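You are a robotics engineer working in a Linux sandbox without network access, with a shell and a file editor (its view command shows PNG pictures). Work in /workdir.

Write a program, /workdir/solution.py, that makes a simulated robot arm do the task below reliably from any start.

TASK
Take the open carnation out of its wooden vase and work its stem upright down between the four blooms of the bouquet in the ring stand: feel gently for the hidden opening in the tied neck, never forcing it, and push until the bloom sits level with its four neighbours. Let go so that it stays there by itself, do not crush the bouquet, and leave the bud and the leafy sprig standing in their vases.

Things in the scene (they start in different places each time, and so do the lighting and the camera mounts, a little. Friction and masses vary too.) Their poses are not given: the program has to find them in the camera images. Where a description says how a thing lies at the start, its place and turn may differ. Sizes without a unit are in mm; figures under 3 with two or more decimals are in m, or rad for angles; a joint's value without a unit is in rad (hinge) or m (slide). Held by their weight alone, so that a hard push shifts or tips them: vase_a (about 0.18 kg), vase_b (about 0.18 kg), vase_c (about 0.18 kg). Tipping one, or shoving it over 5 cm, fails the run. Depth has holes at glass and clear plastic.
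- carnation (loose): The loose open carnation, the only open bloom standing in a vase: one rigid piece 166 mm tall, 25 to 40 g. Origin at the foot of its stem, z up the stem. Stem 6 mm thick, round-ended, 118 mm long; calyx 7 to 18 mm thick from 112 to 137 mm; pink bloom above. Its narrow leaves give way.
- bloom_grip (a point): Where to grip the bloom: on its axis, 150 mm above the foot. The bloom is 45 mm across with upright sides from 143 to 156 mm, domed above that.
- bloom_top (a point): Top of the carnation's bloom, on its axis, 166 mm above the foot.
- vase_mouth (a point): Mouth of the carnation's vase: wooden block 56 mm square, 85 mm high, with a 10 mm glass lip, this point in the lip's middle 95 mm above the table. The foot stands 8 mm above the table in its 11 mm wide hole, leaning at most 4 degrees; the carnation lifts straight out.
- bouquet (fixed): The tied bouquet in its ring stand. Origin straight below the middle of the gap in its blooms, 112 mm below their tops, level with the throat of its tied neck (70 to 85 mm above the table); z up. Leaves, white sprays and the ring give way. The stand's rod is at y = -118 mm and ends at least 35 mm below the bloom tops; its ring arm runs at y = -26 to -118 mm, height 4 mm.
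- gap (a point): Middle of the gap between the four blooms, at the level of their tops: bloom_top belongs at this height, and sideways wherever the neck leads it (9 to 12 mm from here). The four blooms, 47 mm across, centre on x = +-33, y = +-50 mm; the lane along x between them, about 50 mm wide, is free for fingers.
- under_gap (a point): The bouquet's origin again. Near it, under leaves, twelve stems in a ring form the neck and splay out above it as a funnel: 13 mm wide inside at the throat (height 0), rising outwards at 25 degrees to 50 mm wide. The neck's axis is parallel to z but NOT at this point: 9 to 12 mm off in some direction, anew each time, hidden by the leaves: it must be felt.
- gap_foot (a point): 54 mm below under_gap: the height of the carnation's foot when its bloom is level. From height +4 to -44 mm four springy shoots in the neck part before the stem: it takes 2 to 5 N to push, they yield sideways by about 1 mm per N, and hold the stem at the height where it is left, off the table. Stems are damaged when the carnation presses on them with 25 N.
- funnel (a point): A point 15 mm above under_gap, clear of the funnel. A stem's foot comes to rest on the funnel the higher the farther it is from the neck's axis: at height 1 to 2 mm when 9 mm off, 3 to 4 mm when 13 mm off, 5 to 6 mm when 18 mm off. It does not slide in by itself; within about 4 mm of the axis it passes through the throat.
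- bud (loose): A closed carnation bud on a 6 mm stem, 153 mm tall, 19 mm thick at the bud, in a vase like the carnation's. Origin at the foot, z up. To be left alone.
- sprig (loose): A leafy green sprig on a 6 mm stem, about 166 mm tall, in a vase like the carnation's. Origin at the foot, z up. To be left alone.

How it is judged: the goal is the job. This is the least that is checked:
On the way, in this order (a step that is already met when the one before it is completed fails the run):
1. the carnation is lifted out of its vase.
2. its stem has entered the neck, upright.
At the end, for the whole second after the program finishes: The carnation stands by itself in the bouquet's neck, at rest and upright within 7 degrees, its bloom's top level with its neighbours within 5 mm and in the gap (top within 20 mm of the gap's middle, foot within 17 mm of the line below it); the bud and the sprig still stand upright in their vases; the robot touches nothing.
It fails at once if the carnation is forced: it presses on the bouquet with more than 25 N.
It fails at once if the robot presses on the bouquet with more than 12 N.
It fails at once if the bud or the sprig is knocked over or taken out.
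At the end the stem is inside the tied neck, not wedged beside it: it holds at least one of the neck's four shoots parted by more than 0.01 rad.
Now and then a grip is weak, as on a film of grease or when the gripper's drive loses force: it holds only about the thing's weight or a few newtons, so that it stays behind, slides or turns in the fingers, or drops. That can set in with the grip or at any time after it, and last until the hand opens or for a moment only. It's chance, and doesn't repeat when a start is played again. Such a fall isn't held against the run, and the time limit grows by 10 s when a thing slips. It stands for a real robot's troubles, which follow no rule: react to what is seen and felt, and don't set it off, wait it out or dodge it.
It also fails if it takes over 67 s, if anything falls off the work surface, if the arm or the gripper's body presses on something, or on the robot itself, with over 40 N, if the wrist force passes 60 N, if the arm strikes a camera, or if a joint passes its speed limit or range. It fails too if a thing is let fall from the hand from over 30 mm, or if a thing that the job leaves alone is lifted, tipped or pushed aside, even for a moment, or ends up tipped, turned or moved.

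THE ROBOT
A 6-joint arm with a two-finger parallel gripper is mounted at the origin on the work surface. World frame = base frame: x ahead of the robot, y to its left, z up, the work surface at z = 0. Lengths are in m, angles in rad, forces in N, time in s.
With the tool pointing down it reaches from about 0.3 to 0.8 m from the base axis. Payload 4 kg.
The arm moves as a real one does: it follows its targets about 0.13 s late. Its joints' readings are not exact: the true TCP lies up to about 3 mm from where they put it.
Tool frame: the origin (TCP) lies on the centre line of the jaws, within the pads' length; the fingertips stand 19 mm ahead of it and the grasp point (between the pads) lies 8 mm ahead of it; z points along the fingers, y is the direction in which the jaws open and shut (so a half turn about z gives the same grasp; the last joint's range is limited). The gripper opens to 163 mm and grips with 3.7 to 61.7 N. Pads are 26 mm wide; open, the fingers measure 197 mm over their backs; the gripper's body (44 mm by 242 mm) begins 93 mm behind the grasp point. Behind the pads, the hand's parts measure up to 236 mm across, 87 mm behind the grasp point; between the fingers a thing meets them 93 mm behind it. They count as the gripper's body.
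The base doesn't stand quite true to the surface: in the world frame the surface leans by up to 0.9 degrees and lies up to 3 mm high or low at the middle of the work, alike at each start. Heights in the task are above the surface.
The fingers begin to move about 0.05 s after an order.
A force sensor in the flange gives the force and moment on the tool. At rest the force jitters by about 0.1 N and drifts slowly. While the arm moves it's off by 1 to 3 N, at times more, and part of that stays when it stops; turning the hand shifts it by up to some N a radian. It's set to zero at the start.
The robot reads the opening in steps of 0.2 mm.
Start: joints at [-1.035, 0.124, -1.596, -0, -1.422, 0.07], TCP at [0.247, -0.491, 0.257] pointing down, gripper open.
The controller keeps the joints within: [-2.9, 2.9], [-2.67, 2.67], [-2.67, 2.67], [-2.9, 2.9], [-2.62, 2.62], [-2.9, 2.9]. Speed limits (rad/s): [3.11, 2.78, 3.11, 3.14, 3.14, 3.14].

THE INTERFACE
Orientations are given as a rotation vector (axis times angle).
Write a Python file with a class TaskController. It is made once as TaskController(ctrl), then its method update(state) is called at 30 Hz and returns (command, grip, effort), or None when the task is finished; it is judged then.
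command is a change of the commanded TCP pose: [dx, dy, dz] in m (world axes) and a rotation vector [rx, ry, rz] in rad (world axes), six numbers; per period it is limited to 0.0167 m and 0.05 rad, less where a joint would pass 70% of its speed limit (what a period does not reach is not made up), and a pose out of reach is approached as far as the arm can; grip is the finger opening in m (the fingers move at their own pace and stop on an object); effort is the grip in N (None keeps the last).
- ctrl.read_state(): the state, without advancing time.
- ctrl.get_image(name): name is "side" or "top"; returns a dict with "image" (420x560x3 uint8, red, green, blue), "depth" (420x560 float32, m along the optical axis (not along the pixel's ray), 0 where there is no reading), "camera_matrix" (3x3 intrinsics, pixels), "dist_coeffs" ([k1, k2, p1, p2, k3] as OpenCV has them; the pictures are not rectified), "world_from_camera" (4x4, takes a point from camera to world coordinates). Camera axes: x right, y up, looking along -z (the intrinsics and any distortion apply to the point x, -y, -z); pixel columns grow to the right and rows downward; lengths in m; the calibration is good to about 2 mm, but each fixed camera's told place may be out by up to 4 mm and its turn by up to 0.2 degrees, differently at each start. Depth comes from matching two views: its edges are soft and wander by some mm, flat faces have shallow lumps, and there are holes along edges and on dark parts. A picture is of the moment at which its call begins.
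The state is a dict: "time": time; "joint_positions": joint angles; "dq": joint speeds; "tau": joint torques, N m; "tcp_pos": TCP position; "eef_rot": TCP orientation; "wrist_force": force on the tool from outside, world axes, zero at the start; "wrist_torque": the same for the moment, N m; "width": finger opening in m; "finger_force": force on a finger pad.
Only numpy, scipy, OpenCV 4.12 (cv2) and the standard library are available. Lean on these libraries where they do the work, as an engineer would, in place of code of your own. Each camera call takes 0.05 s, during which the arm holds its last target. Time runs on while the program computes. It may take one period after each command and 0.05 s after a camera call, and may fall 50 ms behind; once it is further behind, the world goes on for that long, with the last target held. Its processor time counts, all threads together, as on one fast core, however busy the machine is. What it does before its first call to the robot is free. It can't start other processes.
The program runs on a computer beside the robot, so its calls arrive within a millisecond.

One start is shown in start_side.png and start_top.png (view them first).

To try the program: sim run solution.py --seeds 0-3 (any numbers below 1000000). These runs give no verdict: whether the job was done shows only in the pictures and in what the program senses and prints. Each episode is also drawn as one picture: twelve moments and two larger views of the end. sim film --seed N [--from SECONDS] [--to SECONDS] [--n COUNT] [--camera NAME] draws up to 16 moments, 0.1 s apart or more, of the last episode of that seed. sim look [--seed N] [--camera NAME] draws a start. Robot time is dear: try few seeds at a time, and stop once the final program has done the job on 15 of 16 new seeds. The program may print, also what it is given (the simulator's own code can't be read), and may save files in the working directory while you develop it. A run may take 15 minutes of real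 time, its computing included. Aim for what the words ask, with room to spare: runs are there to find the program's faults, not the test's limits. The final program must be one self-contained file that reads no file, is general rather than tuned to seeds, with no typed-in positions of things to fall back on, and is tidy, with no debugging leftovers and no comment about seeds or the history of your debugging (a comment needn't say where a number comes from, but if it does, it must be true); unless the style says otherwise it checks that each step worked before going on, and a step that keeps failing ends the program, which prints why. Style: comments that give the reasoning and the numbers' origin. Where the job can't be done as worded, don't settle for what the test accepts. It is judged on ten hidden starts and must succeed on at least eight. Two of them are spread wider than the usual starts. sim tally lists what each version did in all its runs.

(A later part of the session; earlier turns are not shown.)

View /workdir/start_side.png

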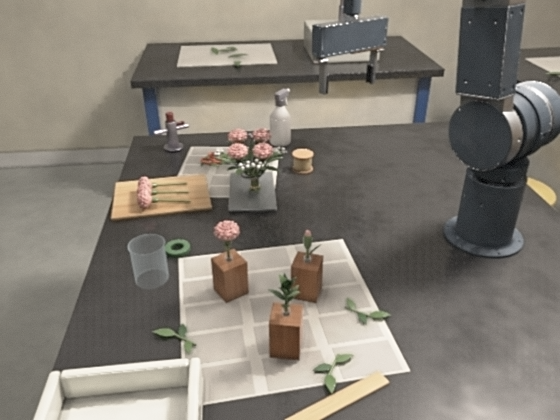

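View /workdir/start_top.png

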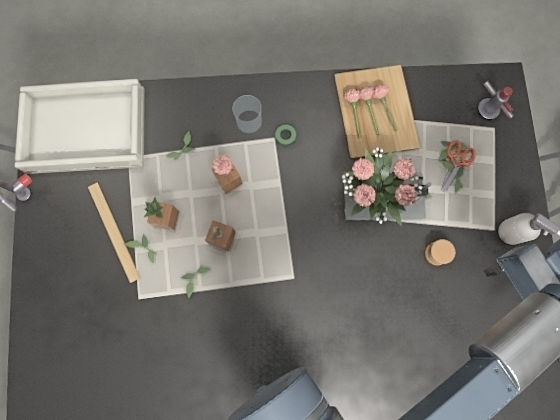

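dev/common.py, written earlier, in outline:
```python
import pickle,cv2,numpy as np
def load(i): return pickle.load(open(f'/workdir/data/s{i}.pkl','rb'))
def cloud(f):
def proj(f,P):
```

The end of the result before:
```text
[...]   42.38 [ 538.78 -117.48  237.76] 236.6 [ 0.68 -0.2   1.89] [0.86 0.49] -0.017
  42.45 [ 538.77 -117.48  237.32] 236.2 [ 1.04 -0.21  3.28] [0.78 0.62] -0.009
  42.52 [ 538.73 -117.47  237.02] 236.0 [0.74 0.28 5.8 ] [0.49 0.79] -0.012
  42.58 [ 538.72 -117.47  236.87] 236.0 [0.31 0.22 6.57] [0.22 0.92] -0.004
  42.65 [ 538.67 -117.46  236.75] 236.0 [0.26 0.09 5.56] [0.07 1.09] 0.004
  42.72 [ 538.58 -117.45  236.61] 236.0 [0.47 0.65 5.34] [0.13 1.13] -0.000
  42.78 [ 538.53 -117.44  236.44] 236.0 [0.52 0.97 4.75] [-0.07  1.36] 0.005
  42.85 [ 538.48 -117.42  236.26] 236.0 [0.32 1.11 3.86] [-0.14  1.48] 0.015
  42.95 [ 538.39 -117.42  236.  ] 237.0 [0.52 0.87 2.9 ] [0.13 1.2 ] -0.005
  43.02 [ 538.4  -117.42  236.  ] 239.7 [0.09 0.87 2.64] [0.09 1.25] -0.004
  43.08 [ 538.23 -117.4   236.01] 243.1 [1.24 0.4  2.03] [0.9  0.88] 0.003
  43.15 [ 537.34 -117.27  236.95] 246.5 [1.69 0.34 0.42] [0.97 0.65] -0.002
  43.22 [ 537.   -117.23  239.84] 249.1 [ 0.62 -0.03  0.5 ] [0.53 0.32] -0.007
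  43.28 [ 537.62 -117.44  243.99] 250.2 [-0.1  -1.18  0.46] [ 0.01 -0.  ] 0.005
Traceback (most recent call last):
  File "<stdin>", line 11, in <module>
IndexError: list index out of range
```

```bash
cd /workdir; python3 - <<'E'
import sys; sys.path.insert(0,'dev')
from common import *
from scipy.spatial.transform import Rotation as Rot
from scipy.optimize import least_squares
np.set_printoptions(precision=4,suppress=True,linewidth=160)
log,ims=pickle.load(open('data/exp1.pkl','rb'))
Q=np.array([l['joint_positions'] for l in log])[::5]; P=np.array([l['tcp_pos'] for l in log])[::5]; R=Rot.from_rotvec([l['eef_rot'] for l in log])[::5]
print(Q.min(0),Q.max(0))
r=P[:,0]*np.cos(Q[:,0])+P[:,1]*np.sin(Q[:,0]); lat=-P[:,0]*np.sin(Q[:,0])+P[:,1]*np.cos(Q[:,0]); print(lat.min(),lat.max())
a=Q[:,1]; b=a-Q[:,2]; c=b-Q[:,4]
def res(x): return np.r_[x[0]*np.sin(a)+x[1]*np.sin(b)+x[3]*np.cos(b)+x[4]-r, x[2]+x[0]*np.cos(a)+x[1]*np.cos(b)-x[3]*np.sin(b)-P[:,2]]
s=least_squares(res,[.4,.4,0,0,0]); print(s.x,abs(s.fun).max())
rows=[]
for tag,n,f,st in ims:
    if n=='side' and tag in('hover','v1','v2','above'):
        Pw=cloud(f); Ph=(Pw-st['tcp_pos'])@Rot.from_rotvec(st['eef_rot']).as_matrix()
        m=(f['depth']>0)&(abs(Ph[...,0])<.05)&(abs(Ph[...,1])<.16)&(Ph[...,2]<-.105)&(Ph[...,2]>-.145)
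        print(tag,m.sum(),np.percentile(Ph[m],[1,5,50,95,99],axis=0).T*1e3)
        d=f['depth']; z=cv2.applyColorMap(np.clip((d-.5)/1.2*255,0,255).astype(np.uint8),cv2.COLORMAP_TURBO); z[d==0]=0; z[m]//=2
        im=f['image'].astype(np.float32); r_,g,b_=im.transpose(2,0,1); gr=np.minimum(g-r_,g-b_)/(r_+g+b_+30)
        rows.append(np.hstack([f['image'][:260,:,::-1],z[:260],cv2.cvtColor(np.clip(128+gr[:260]*1500,0,255).astype(np.uint8),cv2.COLOR_GRAY2BGR)]))
cv2.imwrite('pics/z.png',np.vstack(rows))
E
```

View /workdir/pics/z.png

```text
[-1.0347 -0.2127 -1.8989 -0.0009 -1.6861  0.0703] [ 0.3549  0.284  -1.2313  0.0001 -1.2655  1.9259]
-0.038902759450601204 -0.038602327178408474
[ 0.3606  0.5096 -0.0256 -0.0009 -0.    ] 0.0036286895216444126
hover 2930 [[ -27.4436  -26.4933  -23.6591  -20.2802    1.2382]
 [-116.4443 -106.8535   -2.4966  105.441   116.6121]
 [-144.5674 -143.0141 -125.562  -107.1676 -105.4408]]
v1 1259 [[ -22.331   -12.0369   18.7914   24.7527   25.2096]
 [-125.4969 -124.2083 -119.7701   64.6172  135.2478]
 [-144.774  -143.277  -124.9847 -106.9377 -105.2859]]
v2 3489 [[ -28.1474  -26.9267  -23.7262  -20.4695   -9.072 ]
 [-119.4142 -110.469    -5.6651  102.6141  113.5284]
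 [-144.696  -143.175  -125.3004 -106.9781 -105.4058]]
above 2385 [[ -28.8635  -27.5445  -24.0274  -18.3485    5.9566]
 [-119.5138 -101.8319   13.8603  117.3173  121.5899]
 [-144.6133 -143.1186 -125.3701 -107.0762 -105.4183]]
```

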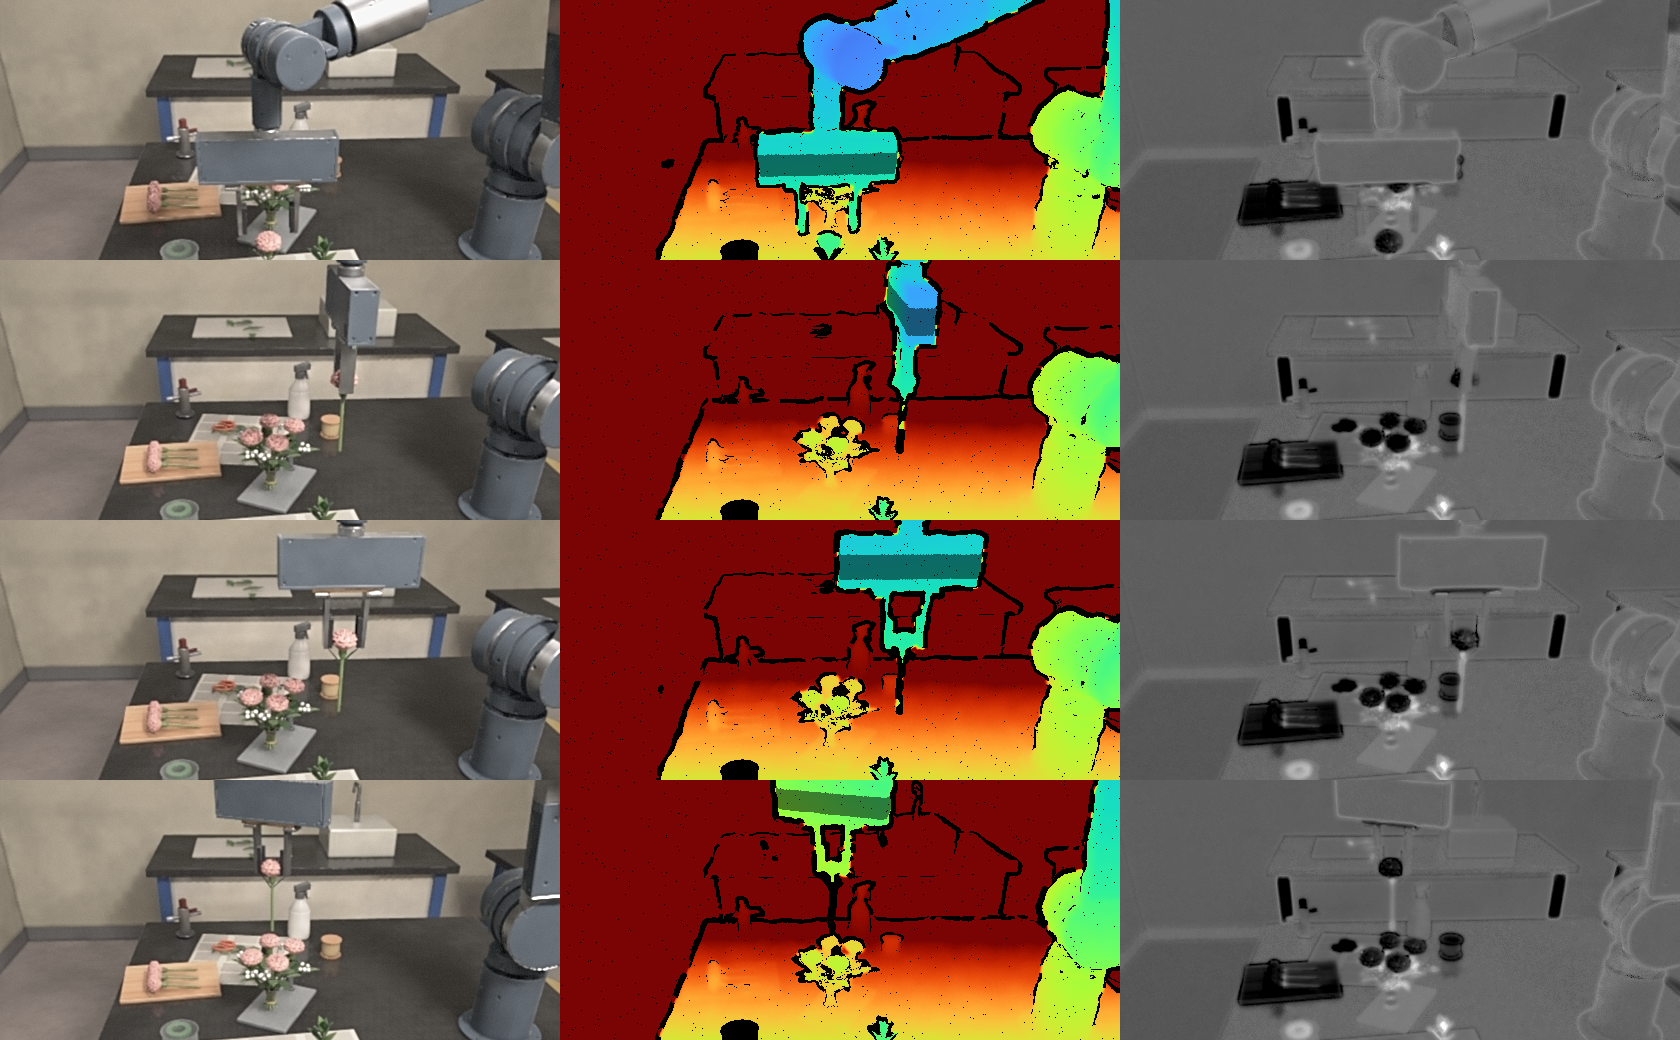

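```bash
cd /workdir; cat > dev/p2.py <<'E'
import sys; sys.path.insert(0,'dev')
from common import *
from scipy import ndimage as ni
import itertools
np.set_printoptions(precision=1,suppress=True,linewidth=160)
import warnings; warnings.simplefilter('ignore')
tiles=[]
for i in range(6):
    d=load(i); print('seed',i)
    for n in('top','side'):
        f=dict(d[n][0]); D=np.array([g['depth'] for g in d[n]]); D[D==0]=np.nan
        f['depth']=np.nanmean(D,0); im=np.mean([g['image'] for g in d[n]],0)
        P=cloud(f)
        m=(abs(P[...,2])<.02)&(P[...,0]>.25)&(P[...,0]<.75)&(abs(P[...,1])<.45)
        Q=P[m]; A=np.c_[Q[:,0]-.5,Q[:,1],np.ones(len(Q))]; k=np.ones(len(Q),bool)
        for t in(.01,.006,.004,.004):
            c=np.linalg.lstsq(A[k],Q[k,2],rcond=None)[0]; k=abs(A@c-Q[:,2])<t
        C=im[m]; wb=np.median(C/C.mean(1,keepdims=True),0); im=im/wb
        H=P[...,2]-((P[...,0]-.5)*c[0]+P[...,1]*c[1]+c[2])
        r,g,b=im.transpose(2,0,1); s=r+g+b+1
        pink=((r-g)/s>.035)&(g-b<.55*(r-g))
        green=np.minimum(g-r,g-b)/(s+30)
        hi=(H>.14)&(H<.22)&((r-g)/s>.05)&(P[...,0]>.3)&(abs(P[...,1])<.45)
        wood=(H>.03)&(H<.088)&((r-g)/s>.05)&(P[...,1]>.05)&(P[...,1]<.35)
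        print(' ',n,(wb*100),'pink',np.percentile(((r-g)/s)[hi]*100,[10,50,90]),np.percentile(((g-b)/(r-g))[hi]*100,[10,50,90]),'wood',np.percentile(((g-b)/(r-g))[wood]*100,[10,50,90]))
        v=np.clip(im,0,255).astype(np.uint8)[...,::-1].copy()
        v=cv2.resize(v,None,fx=2,fy=2,interpolation=cv2.INTER_NEAREST); pk=cv2.resize(pink.astype(np.uint8),None,fx=2,fy=2,interpolation=cv2.INTER_NEAREST)
        cv2.drawContours(v,cv2.findContours(pk,cv2.RETR_LIST,cv2.CHAIN_APPROX_NONE)[0],-1,(255,255,0),1)
        tiles.append(v[160:560,260:900] if n=='top' else v[200:600,240:700])
cv2.imwrite('pics/z.png',np.vstack([np.hstack(tiles[i:i+4]) for i in (0,4,8)]))
E
python3 dev/p2.py
```

View /workdir/pics/z.png

```text
seed 0
  top [102.7 101.2  95.8] pink [6.  8.4 9.9] [-3.4 -0.7  9.2] wood [57.8 63.7 71.4]
  side [104.5 100.3  95.1] pink [5.2 6.  7.3] [ 0.8  4.2 26.5] wood [55.7 58.9 62.5]
seed 1
  top [103.  101.3  95.4] pink [ 6.   8.3 10. ] [-3.9 -0.9  8.5] wood [50.5 55.6 60.9]
  side [104.  100.5  95.5] pink [5.5 7.  8.7] [ 1.2  4.8 26.4] wood [50.  52.4 56.3]
seed 2
  top [102.2 100.7  96.6] pink [ 6.1  8.8 10.8] [-0.2  2.2 15.6] wood [66.2 71.  75.8]
  side [104.  101.3  94.6] pink [5.4 6.4 7.6] [-2.5  1.  14. ] wood [63.2 66.9 69.8]
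seed 3
  top [101.8 101.4  96.5] pink [ 6.1  8.6 10.5] [-0.3  2.4 15.5] wood [56.7 62.3 70.7]
  side [103.5 100.7  95.7] pink [5.3 6.2 8. ] [ 2.5  5.7 26.5] wood [60.5 65.1 68.9]
seed 4
  top [102.8 101.3  95.5] pink [ 6.1  8.5 11.5] [-2.7  1.5 15.4] wood [57.1 61.3 67.4]
  side [105.3 100.7  93.8] pink [5.7 7.3 9. ] [-3.  3. 18.] wood [52.3 56.8 61.9]
seed 5
  top [102.3 100.8  96.5] pink [ 6.1  8.5 10.2] [-2.4 -0.2 11.2] wood [61.8 65.8 72.2]
  side [103.1 100.6  96.3] pink [5.2 5.8 7.4] [ 5.   8.1 36.2] wood [62.1 64.8 68. ]
```

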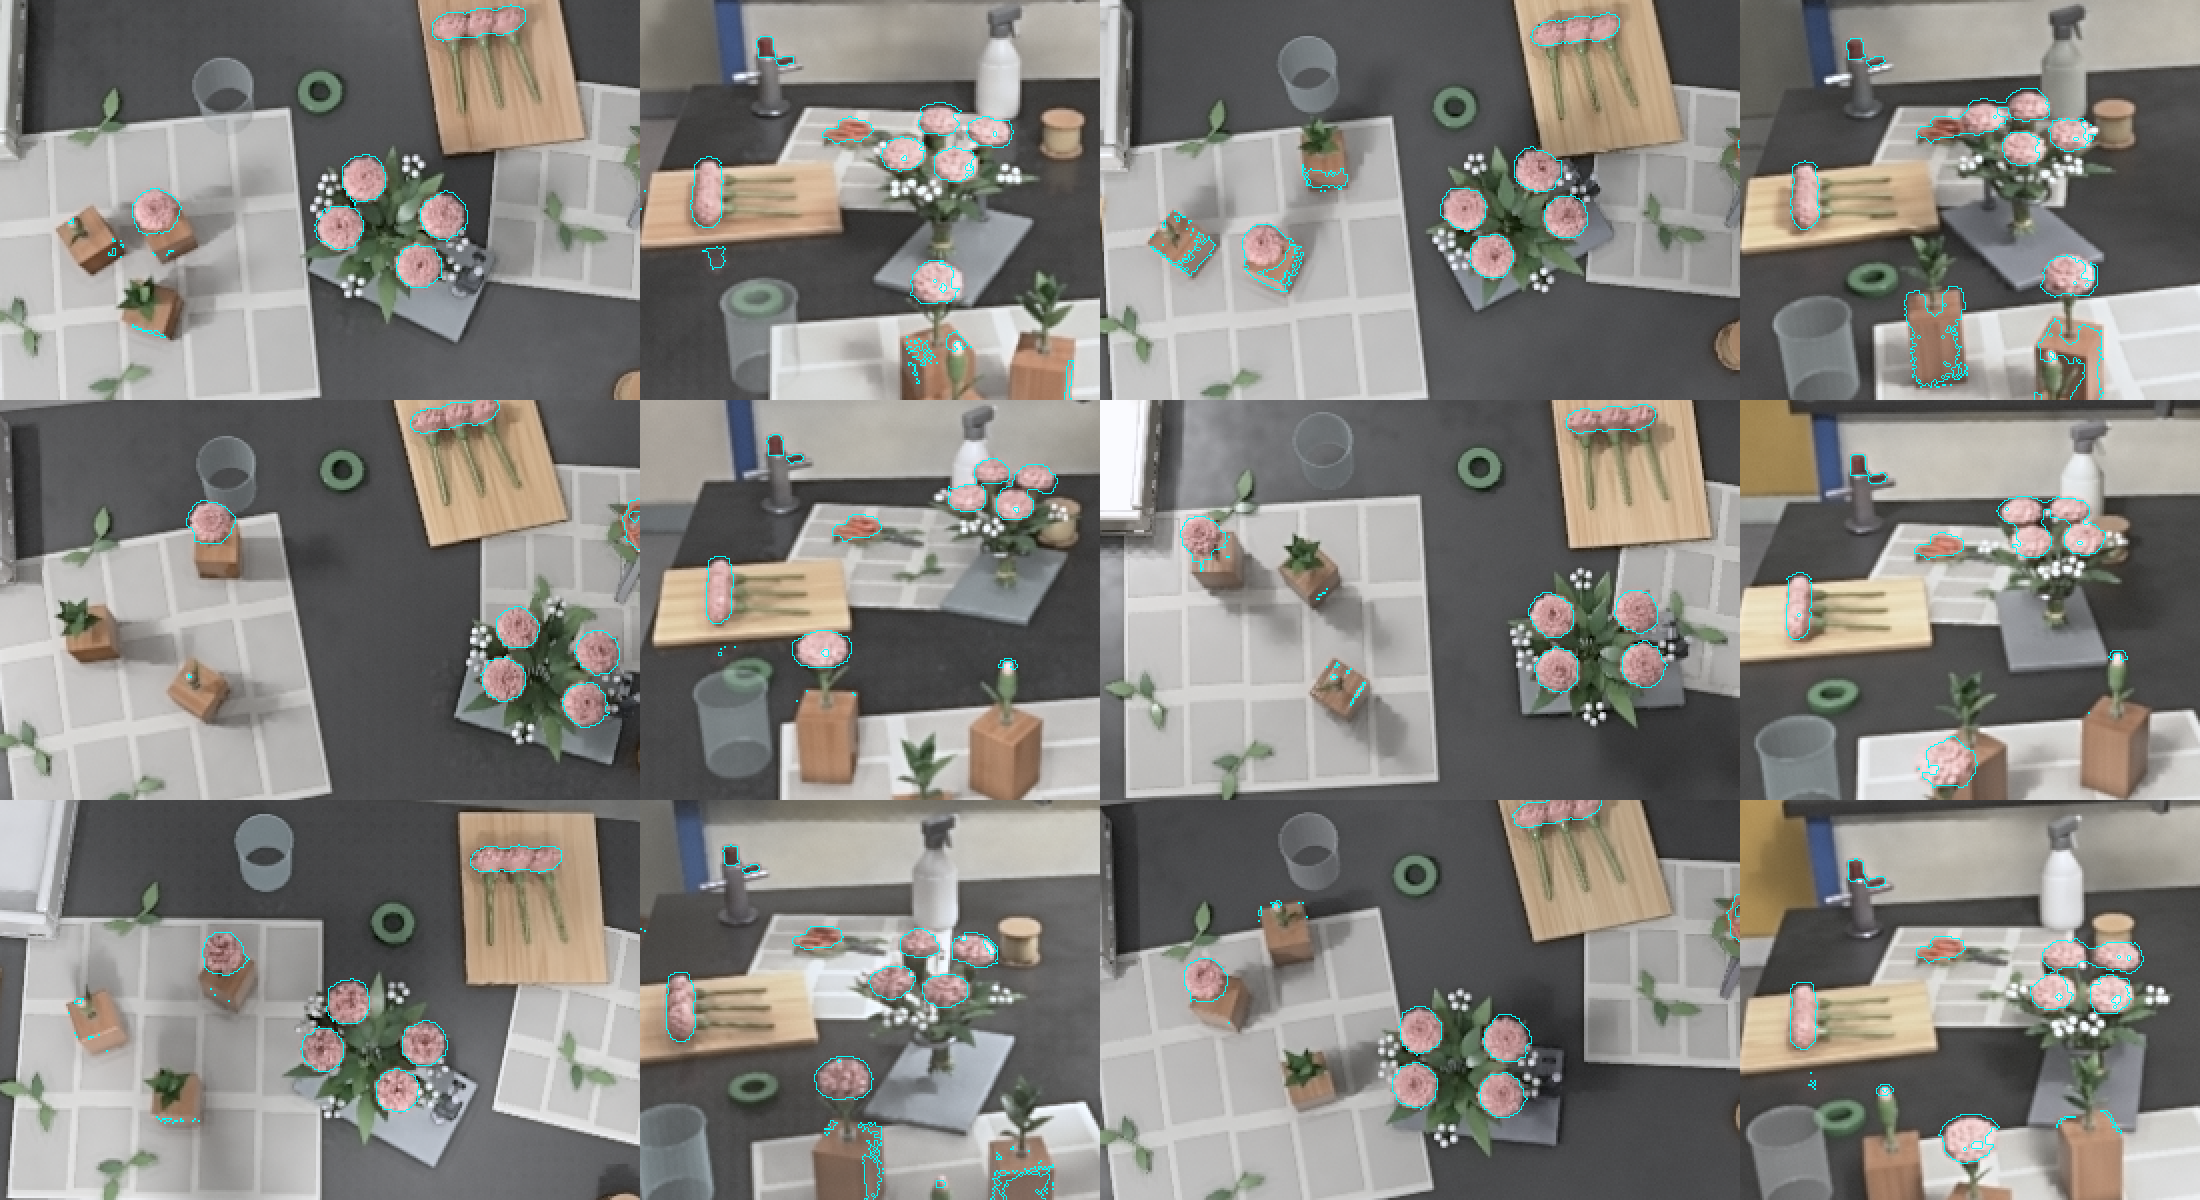

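```bash
cd /workdir; cat > solution.py <<'E'
"""Move the open carnation from its vase into the tied neck of the bouquet."""
import itertools
from collections import deque

import cv2
import numpy as np
from scipy import ndimage, optimize
from scipy.spatial.transform import Rotation

DT = 1 / 30
Z = np.array([0.0, 0.0, 1.0])

LENGTH = 0.166
GRIP_AT = 0.150
BLOOM_RADIUS = 0.0225
BLOOM_RISE = 0.014
FOOT_IN_VASE = 0.008
VASE_SIDE, VASE_HEIGHT, VASE_MOUTH = 0.056, 0.085, 0.095
NEIGHBOURS = np.array([[0.033, 0.05], [-0.033, 0.05], [-0.033, -0.05], [0.033, -0.05]])
THROAT_DEPTH = 0.112

GRASP_AHEAD = 0.008
SENSOR_BEHIND = 0.23
OPEN = 0.070
EFFORT = 40.0


class Failure(Exception):
    pass


class Slip(Exception):
    pass


def unit(v):
    return v / np.linalg.norm(v)


def flat(v):
    return v * [1, 1, 0]


def limited(v, size):
    return v * min(1.0, size / max(np.linalg.norm(v), 1e-12))


def turn(a, b):
    return Rotation.align_vectors([b], [a])[0]


def hand_rotation(approach, jaws):
    jaws = unit(jaws - (jaws @ approach) * approach)
    return Rotation.from_matrix(np.column_stack([np.cross(jaws, approach), jaws, approach]))


class Camera:
    def __init__(self, ctrl, name):
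        self.ctrl, self.name = ctrl, name
        shot = ctrl.get_image(name)
        self.matrix, self.dist = shot["camera_matrix"], shot["dist_coeffs"]
        self.origin = shot["world_from_camera"][:3, 3].copy()
        self.axes = shot["world_from_camera"][:3, :3] * [1, -1, -1]
        rows, cols = shot["depth"].shape
        pixels = np.dstack(np.meshgrid(np.arange(cols), np.arange(rows))).astype(np.float32)
        xy = cv2.undistortPoints(pixels.reshape(-1, 1, 2), self.matrix, self.dist)
        self.rays = np.dstack([xy.reshape(rows, cols, 2), np.ones((rows, cols), np.float32)])
        self.white = np.ones(3, np.float32)

    def look(self, frames=1):
        return View(self, [self.ctrl.get_image(self.name) for _ in range(frames)])

    def project(self, points):
        local = (np.reshape(points, (-1, 3)) - self.origin) @ self.axes
        zero = np.zeros(3)
        pixels = cv2.projectPoints(local, zero, zero, self.matrix, self.dist)[0]
        return pixels.reshape(*np.shape(points)[:-1], 2)

    def window(self, centre, radius):
        col, row = self.project(centre)
        half = radius * self.matrix[0, 0] / np.linalg.norm(centre - self.origin)
        return np.s_[max(int(row - half), 0):max(int(row + half) + 2, 1),
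                     max(int(col - half), 0):max(int(col + half) + 2, 1)]

    def across(self, point):
        return unit(np.cross(Z, point - self.origin))


class View:
    def __init__(self, camera, shots):
        self.camera = camera
        self.rgb = np.mean([s["image"] for s in shots], axis=0, dtype=np.float32)
        depths = np.array([s["depth"] for s in shots])
        count = (depths > 0).sum(axis=0, dtype=np.float32)
        self.valid = count > len(shots) / 2
        self.depth = depths.sum(axis=0) / np.maximum(count, 1)

    def rays(self, window=np.s_[:, :]):
        return self.camera.rays[window] @ self.camera.axes.T

    def points(self, window=np.s_[:, :]):
        depth = np.where(self.valid[window], self.depth[window], np.nan)
        return self.camera.origin + self.rays(window) * depth[..., None]

    def channels(self, window):
        return np.moveaxis(self.rgb[window] / self.camera.white, -1, 0)

    def pink(self, window=np.s_[:, :]):
        r, g, b = self.channels(window)
        return (r - g > np.maximum(0.035 * (r + g + b), 14)) & (g - b < 0.38 * (r - g))

    def green(self, window=np.s_[:, :]):
        r, g, b = self.channels(window)
        return np.minimum(g - r, g - b) / (r + g + b + 30)


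def fit_table(view):
    sparse = np.s_[::3, ::3]
    points, rgb = view.points(sparse), view.rgb[sparse]
    reach = np.hypot(points[..., 0], points[..., 1])
    on = (abs(points[..., 2]) < 0.025) & (points[..., 0] > 0.2) & (reach > 0.3) & (reach < 0.8)
    points, rgb = points[on], rgb[on]
    design = np.column_stack([points[:, :2], np.ones(len(points))])
    keep = np.ones(len(points), bool)
    for tolerance in (0.01, 0.006, 0.004, 0.004):
        plane = np.linalg.lstsq(design[keep], points[keep, 2], rcond=None)[0]
        keep = abs(design @ plane - points[:, 2]) < tolerance
    white = np.median(rgb / (rgb.mean(axis=1, keepdims=True) + 1e-3), axis=0)
    return points[keep].mean(axis=0), unit(np.r_[-plane[:2], 1]), white


def bloom_centre(view, guess, axis=Z):
    camera, centre = view.camera, guess
    for _ in range(3):
        window = camera.window(centre, 1.6 * BLOOM_RADIUS)
        rays = view.rays(window)
        rays /= np.linalg.norm(rays, axis=-1, keepdims=True)
        points = view.points(window)
        aside = np.linalg.norm(np.cross(rays, centre - camera.origin), axis=-1)
        distance = np.linalg.norm(points - centre, axis=-1)
        solid = (distance < 1.2 * BLOOM_RADIUS) & (view.green(window) < -0.01)
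        rim = view.pink(window) & ~(distance > 2 * BLOOM_RADIUS)
        outline = ndimage.binary_fill_holes((solid | rim) & (aside < 1.25 * BLOOM_RADIUS))
        middle = solid & (aside < 0.55 * BLOOM_RADIUS)
        if middle.sum() < 10:
            return None
        ray = unit(rays[outline].mean(axis=0))
        steep = (ray @ axis) ** 2
        inside = (steep / BLOOM_RISE**2 + (1 - steep) / BLOOM_RADIUS**2) ** -0.5
        surface = np.mean((points[middle] - camera.origin) @ ray)
        centre = camera.origin + ray * (surface + 0.92 * inside)
    return centre


def find_blooms(view, mask):
    points = view.points()
    thickness = ndimage.distance_transform_edt(ndimage.binary_closing(mask))
    peaks = (thickness >= 4) & (thickness == ndimage.maximum_filter(thickness, 15))
    blooms = []
    for pixel in np.argwhere(peaks & view.valid):
        guess = points[tuple(pixel)] - BLOOM_RISE * Z
        if all(np.linalg.norm(guess - b) > 1.3 * BLOOM_RADIUS for b in blooms):
            centre = bloom_centre(view, guess)
            if centre is not None:
                blooms.append(centre)
    return np.array(blooms).reshape(-1, 3)


def find_bouquet(blooms):
    best = (0.006, None, None)
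    for four in itertools.permutations(range(len(blooms)), 4):
        seen = blooms[list(four)]
        spread = (seen - seen.mean(axis=0)) @ [1, 1j, 0]
        model = NEIGHBOURS @ [1, 1j]
        spin = np.exp(1j * np.angle(np.vdot(model, spread)))
        misfit = abs(spread - spin * model).mean()
        if misfit < best[0]:
            best = (misfit, list(four), np.array([spin.real, spin.imag, 0]))
    return best[1:]


class Scene:
    def __init__(self, top, side):
        self.top, self.side = top.look(4), side.look(2)
        fits = [fit_table(self.top), fit_table(self.side)]
        self.table = fits[1][0]
        self.up = unit(fits[0][1] + fits[1][1])
        for camera, (point, normal, white) in zip((top, side), fits):
            tilt = turn(normal, self.up)
            camera.origin = point + tilt.apply(camera.origin - point) - self.height(point) * Z
            camera.axes = tilt.as_matrix() @ camera.axes
            camera.white = white

        blooms = self.standing_blooms(self.top)
        four, self.lane = find_bouquet(blooms)
        if four is None:
            raise Failure("the bouquet's four blooms are not to be seen")
        self.gap = blooms[four].mean(axis=0) + BLOOM_RISE * self.up
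        for bloom in np.delete(blooms, four, axis=0):
            self.bloom, self.mouth = bloom, self.vase_under(bloom)
            if self.mouth is not None:
                return
        raise Failure("no open bloom stands in a vase")

    def height(self, points):
        return (points - self.table) @ self.up

    def at_height(self, point, height):
        return point + (height - self.height(point)) * self.up

    def standing_blooms(self, view):
        height = self.height(view.points())
        return find_blooms(view, view.pink() & (height > 0.13) & (height < 0.26))

    def vase_under(self, bloom):
        guess = self.at_height(bloom, VASE_HEIGHT)
        face = []
        for view in (self.top,):
            window = view.camera.window(guess, 0.06)
            points = view.points(window)
            near = np.linalg.norm(flat(points - guess), axis=-1) < 0.05
            level = abs(self.height(points) - VASE_HEIGHT) < 0.008
            wood = (view.green(window) < -0.03) & ~view.pink(window)
            face.append(points[ndimage.binary_opening(near & level & wood)])
        face = np.vstack(face)
        if len(face) < 40:
            return None
        corners = cv2.boxPoints(cv2.minAreaRect(face[:, :2].astype(np.float32)))
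        centre = corners.mean(axis=0)
        print("DBG vase", len(face), np.linalg.norm(np.diff(corners[:3], axis=0), axis=1), centre - guess[:2])
        return self.at_height(np.r_[centre, guess[2]], VASE_MOUTH)
E
cat > dev/off.py <<'E'
import sys; sys.path[:0]=['dev','.']
from common import *
import solution as S, time
np.set_printoptions(precision=4,suppress=True,linewidth=160)
class C:
    def __init__(s,d): s.d=d; s.k=0
    def get_image(s,n): s.k+=1; return s.d[n][s.k%3]
for i in range(6):
    c=C(load(i)); t=time.process_time(); top,side=S.Camera(c,'top'),S.Camera(c,'side'); sc=S.Scene(top,side); t=time.process_time()-t
    B=sc.standing_blooms(sc.top); four,lane=S.find_bouquet(B); Q=B[four]-B[four].mean(0)
    bs=S.bloom_centre(sc.side,sc.bloom)
    print(i,'t%.2f'%t,len(B),'H carn',sc.height(sc.bloom)+.014,'side',sc.height(bs)+.014,'gap',sc.height(sc.gap),'side-top',bs-sc.bloom)
    print('   rect',np.c_[Q@lane,Q@np.cross(S.Z,lane),Q@sc.up].round(4).tolist())
    for v in (sc.side,):
        guess=sc.at_height(bs,.085); w=v.camera.window(guess,.06); P=v.points(w)
        m=(np.linalg.norm(S.flat(P-guess),axis=-1)<.05)&(abs(sc.height(P)-.08)<.01)&(v.green(w)<-.03)&~v.pink(w)
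        r=cv2.minAreaRect((P[m][:,:2]-guess[:2]).astype(np.float32)*1000); print('   side vase',np.round(r[0],1),np.round(r[1],1))
E
python3 dev/off.py
```

```text
DBG vase 170 [0.0533 0.026 ] [-0.0162 -0.0079]
0 t0.37 5 H carn 0.17285777560315205 side 0.17012978232102038 gap 0.18954699755680188 side-top [-0.0032  0.0016 -0.0027]
   rect [[0.0329, 0.051, 0.0004], [-0.0332, 0.0515, 0.001], [-0.0325, -0.051, -0.0003], [0.0328, -0.0515, -0.001]]
   side vase [-5.4  2.4] [62.8 87.6]
DBG vase 157 [0.0635 0.0366] [-0.015  -0.0073]
1 t0.35 5 H carn 0.1711548459482379 side 0.16983158049896455 gap 0.19154109635429506 side-top [ 0.0065 -0.0062 -0.0014]
   rect [[0.034, 0.051, 0.0002], [-0.0335, 0.0502, -0.0002], [-0.0331, -0.0509, 0.0009], [0.0326, -0.0503, -0.0009]]
   side vase [0.7 2.4] [88.5 57.4]
DBG vase 164 [0.034  0.0455] [-0.0131  0.0033]
2 t0.38 5 H carn 0.17306844676815283 side 0.1698645995476583 gap 0.18338145226245678 side-top [-0.0015  0.003  -0.0032]
   rect [[0.0327, 0.0508, 0.001], [-0.0323, 0.05, 0.0009], [-0.0331, -0.0505, -0.0012], [0.0327, -0.0503, -0.0008]]
   side vase [-0.1 -5.7] [69.9 59.7]
DBG vase 189 [0.0473 0.0486] [-0.0019 -0.0029]
3 t0.28 5 H carn 0.17079915834002563 side 0.17087714755604702 gap 0.18701874080504738 side-top [-0.0018  0.0042  0.0001]
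   rect [[0.033, 0.0511, 0.0001], [-0.0325, 0.0499, -0.0005], [-0.0331, -0.0507, 0.0001], [0.0325, -0.0502, 0.0003]]
   side vase [ 4.1 -9.2] [53.1 74.3]
DBG vase 182 [0.0655 0.035 ] [-0.0151 -0.0054]
4 t0.31 5 H carn 0.1722473229043036 side 0.17049900640974927 gap 0.19259392628394362 side-top [-0.0032 -0.0045 -0.0018]
   rect [[0.0329, 0.0515, 0.0016], [-0.0327, 0.0505, -0.0004], [-0.0331, -0.0507, 0.0006], [0.033, -0.0512, -0.0018]]
   side vase [-0.6 -6.4] [71.2 64. ]
DBG vase 189 [0.063  0.0378] [-0.0126 -0.0078]
5 t0.29 5 H carn 0.17172401891938938 side 0.17220985354740387 gap 0.18678987076888748 side-top [0.0009 0.0003 0.0005]
   rect [[0.0334, 0.0508, -0.0001], [-0.033, 0.0509, -0.0019], [-0.0335, -0.0515, 0.001], [0.0332, -0.0503, 0.001]]
   side vase [-1.4 -4.7] [71.2 57.7]
```

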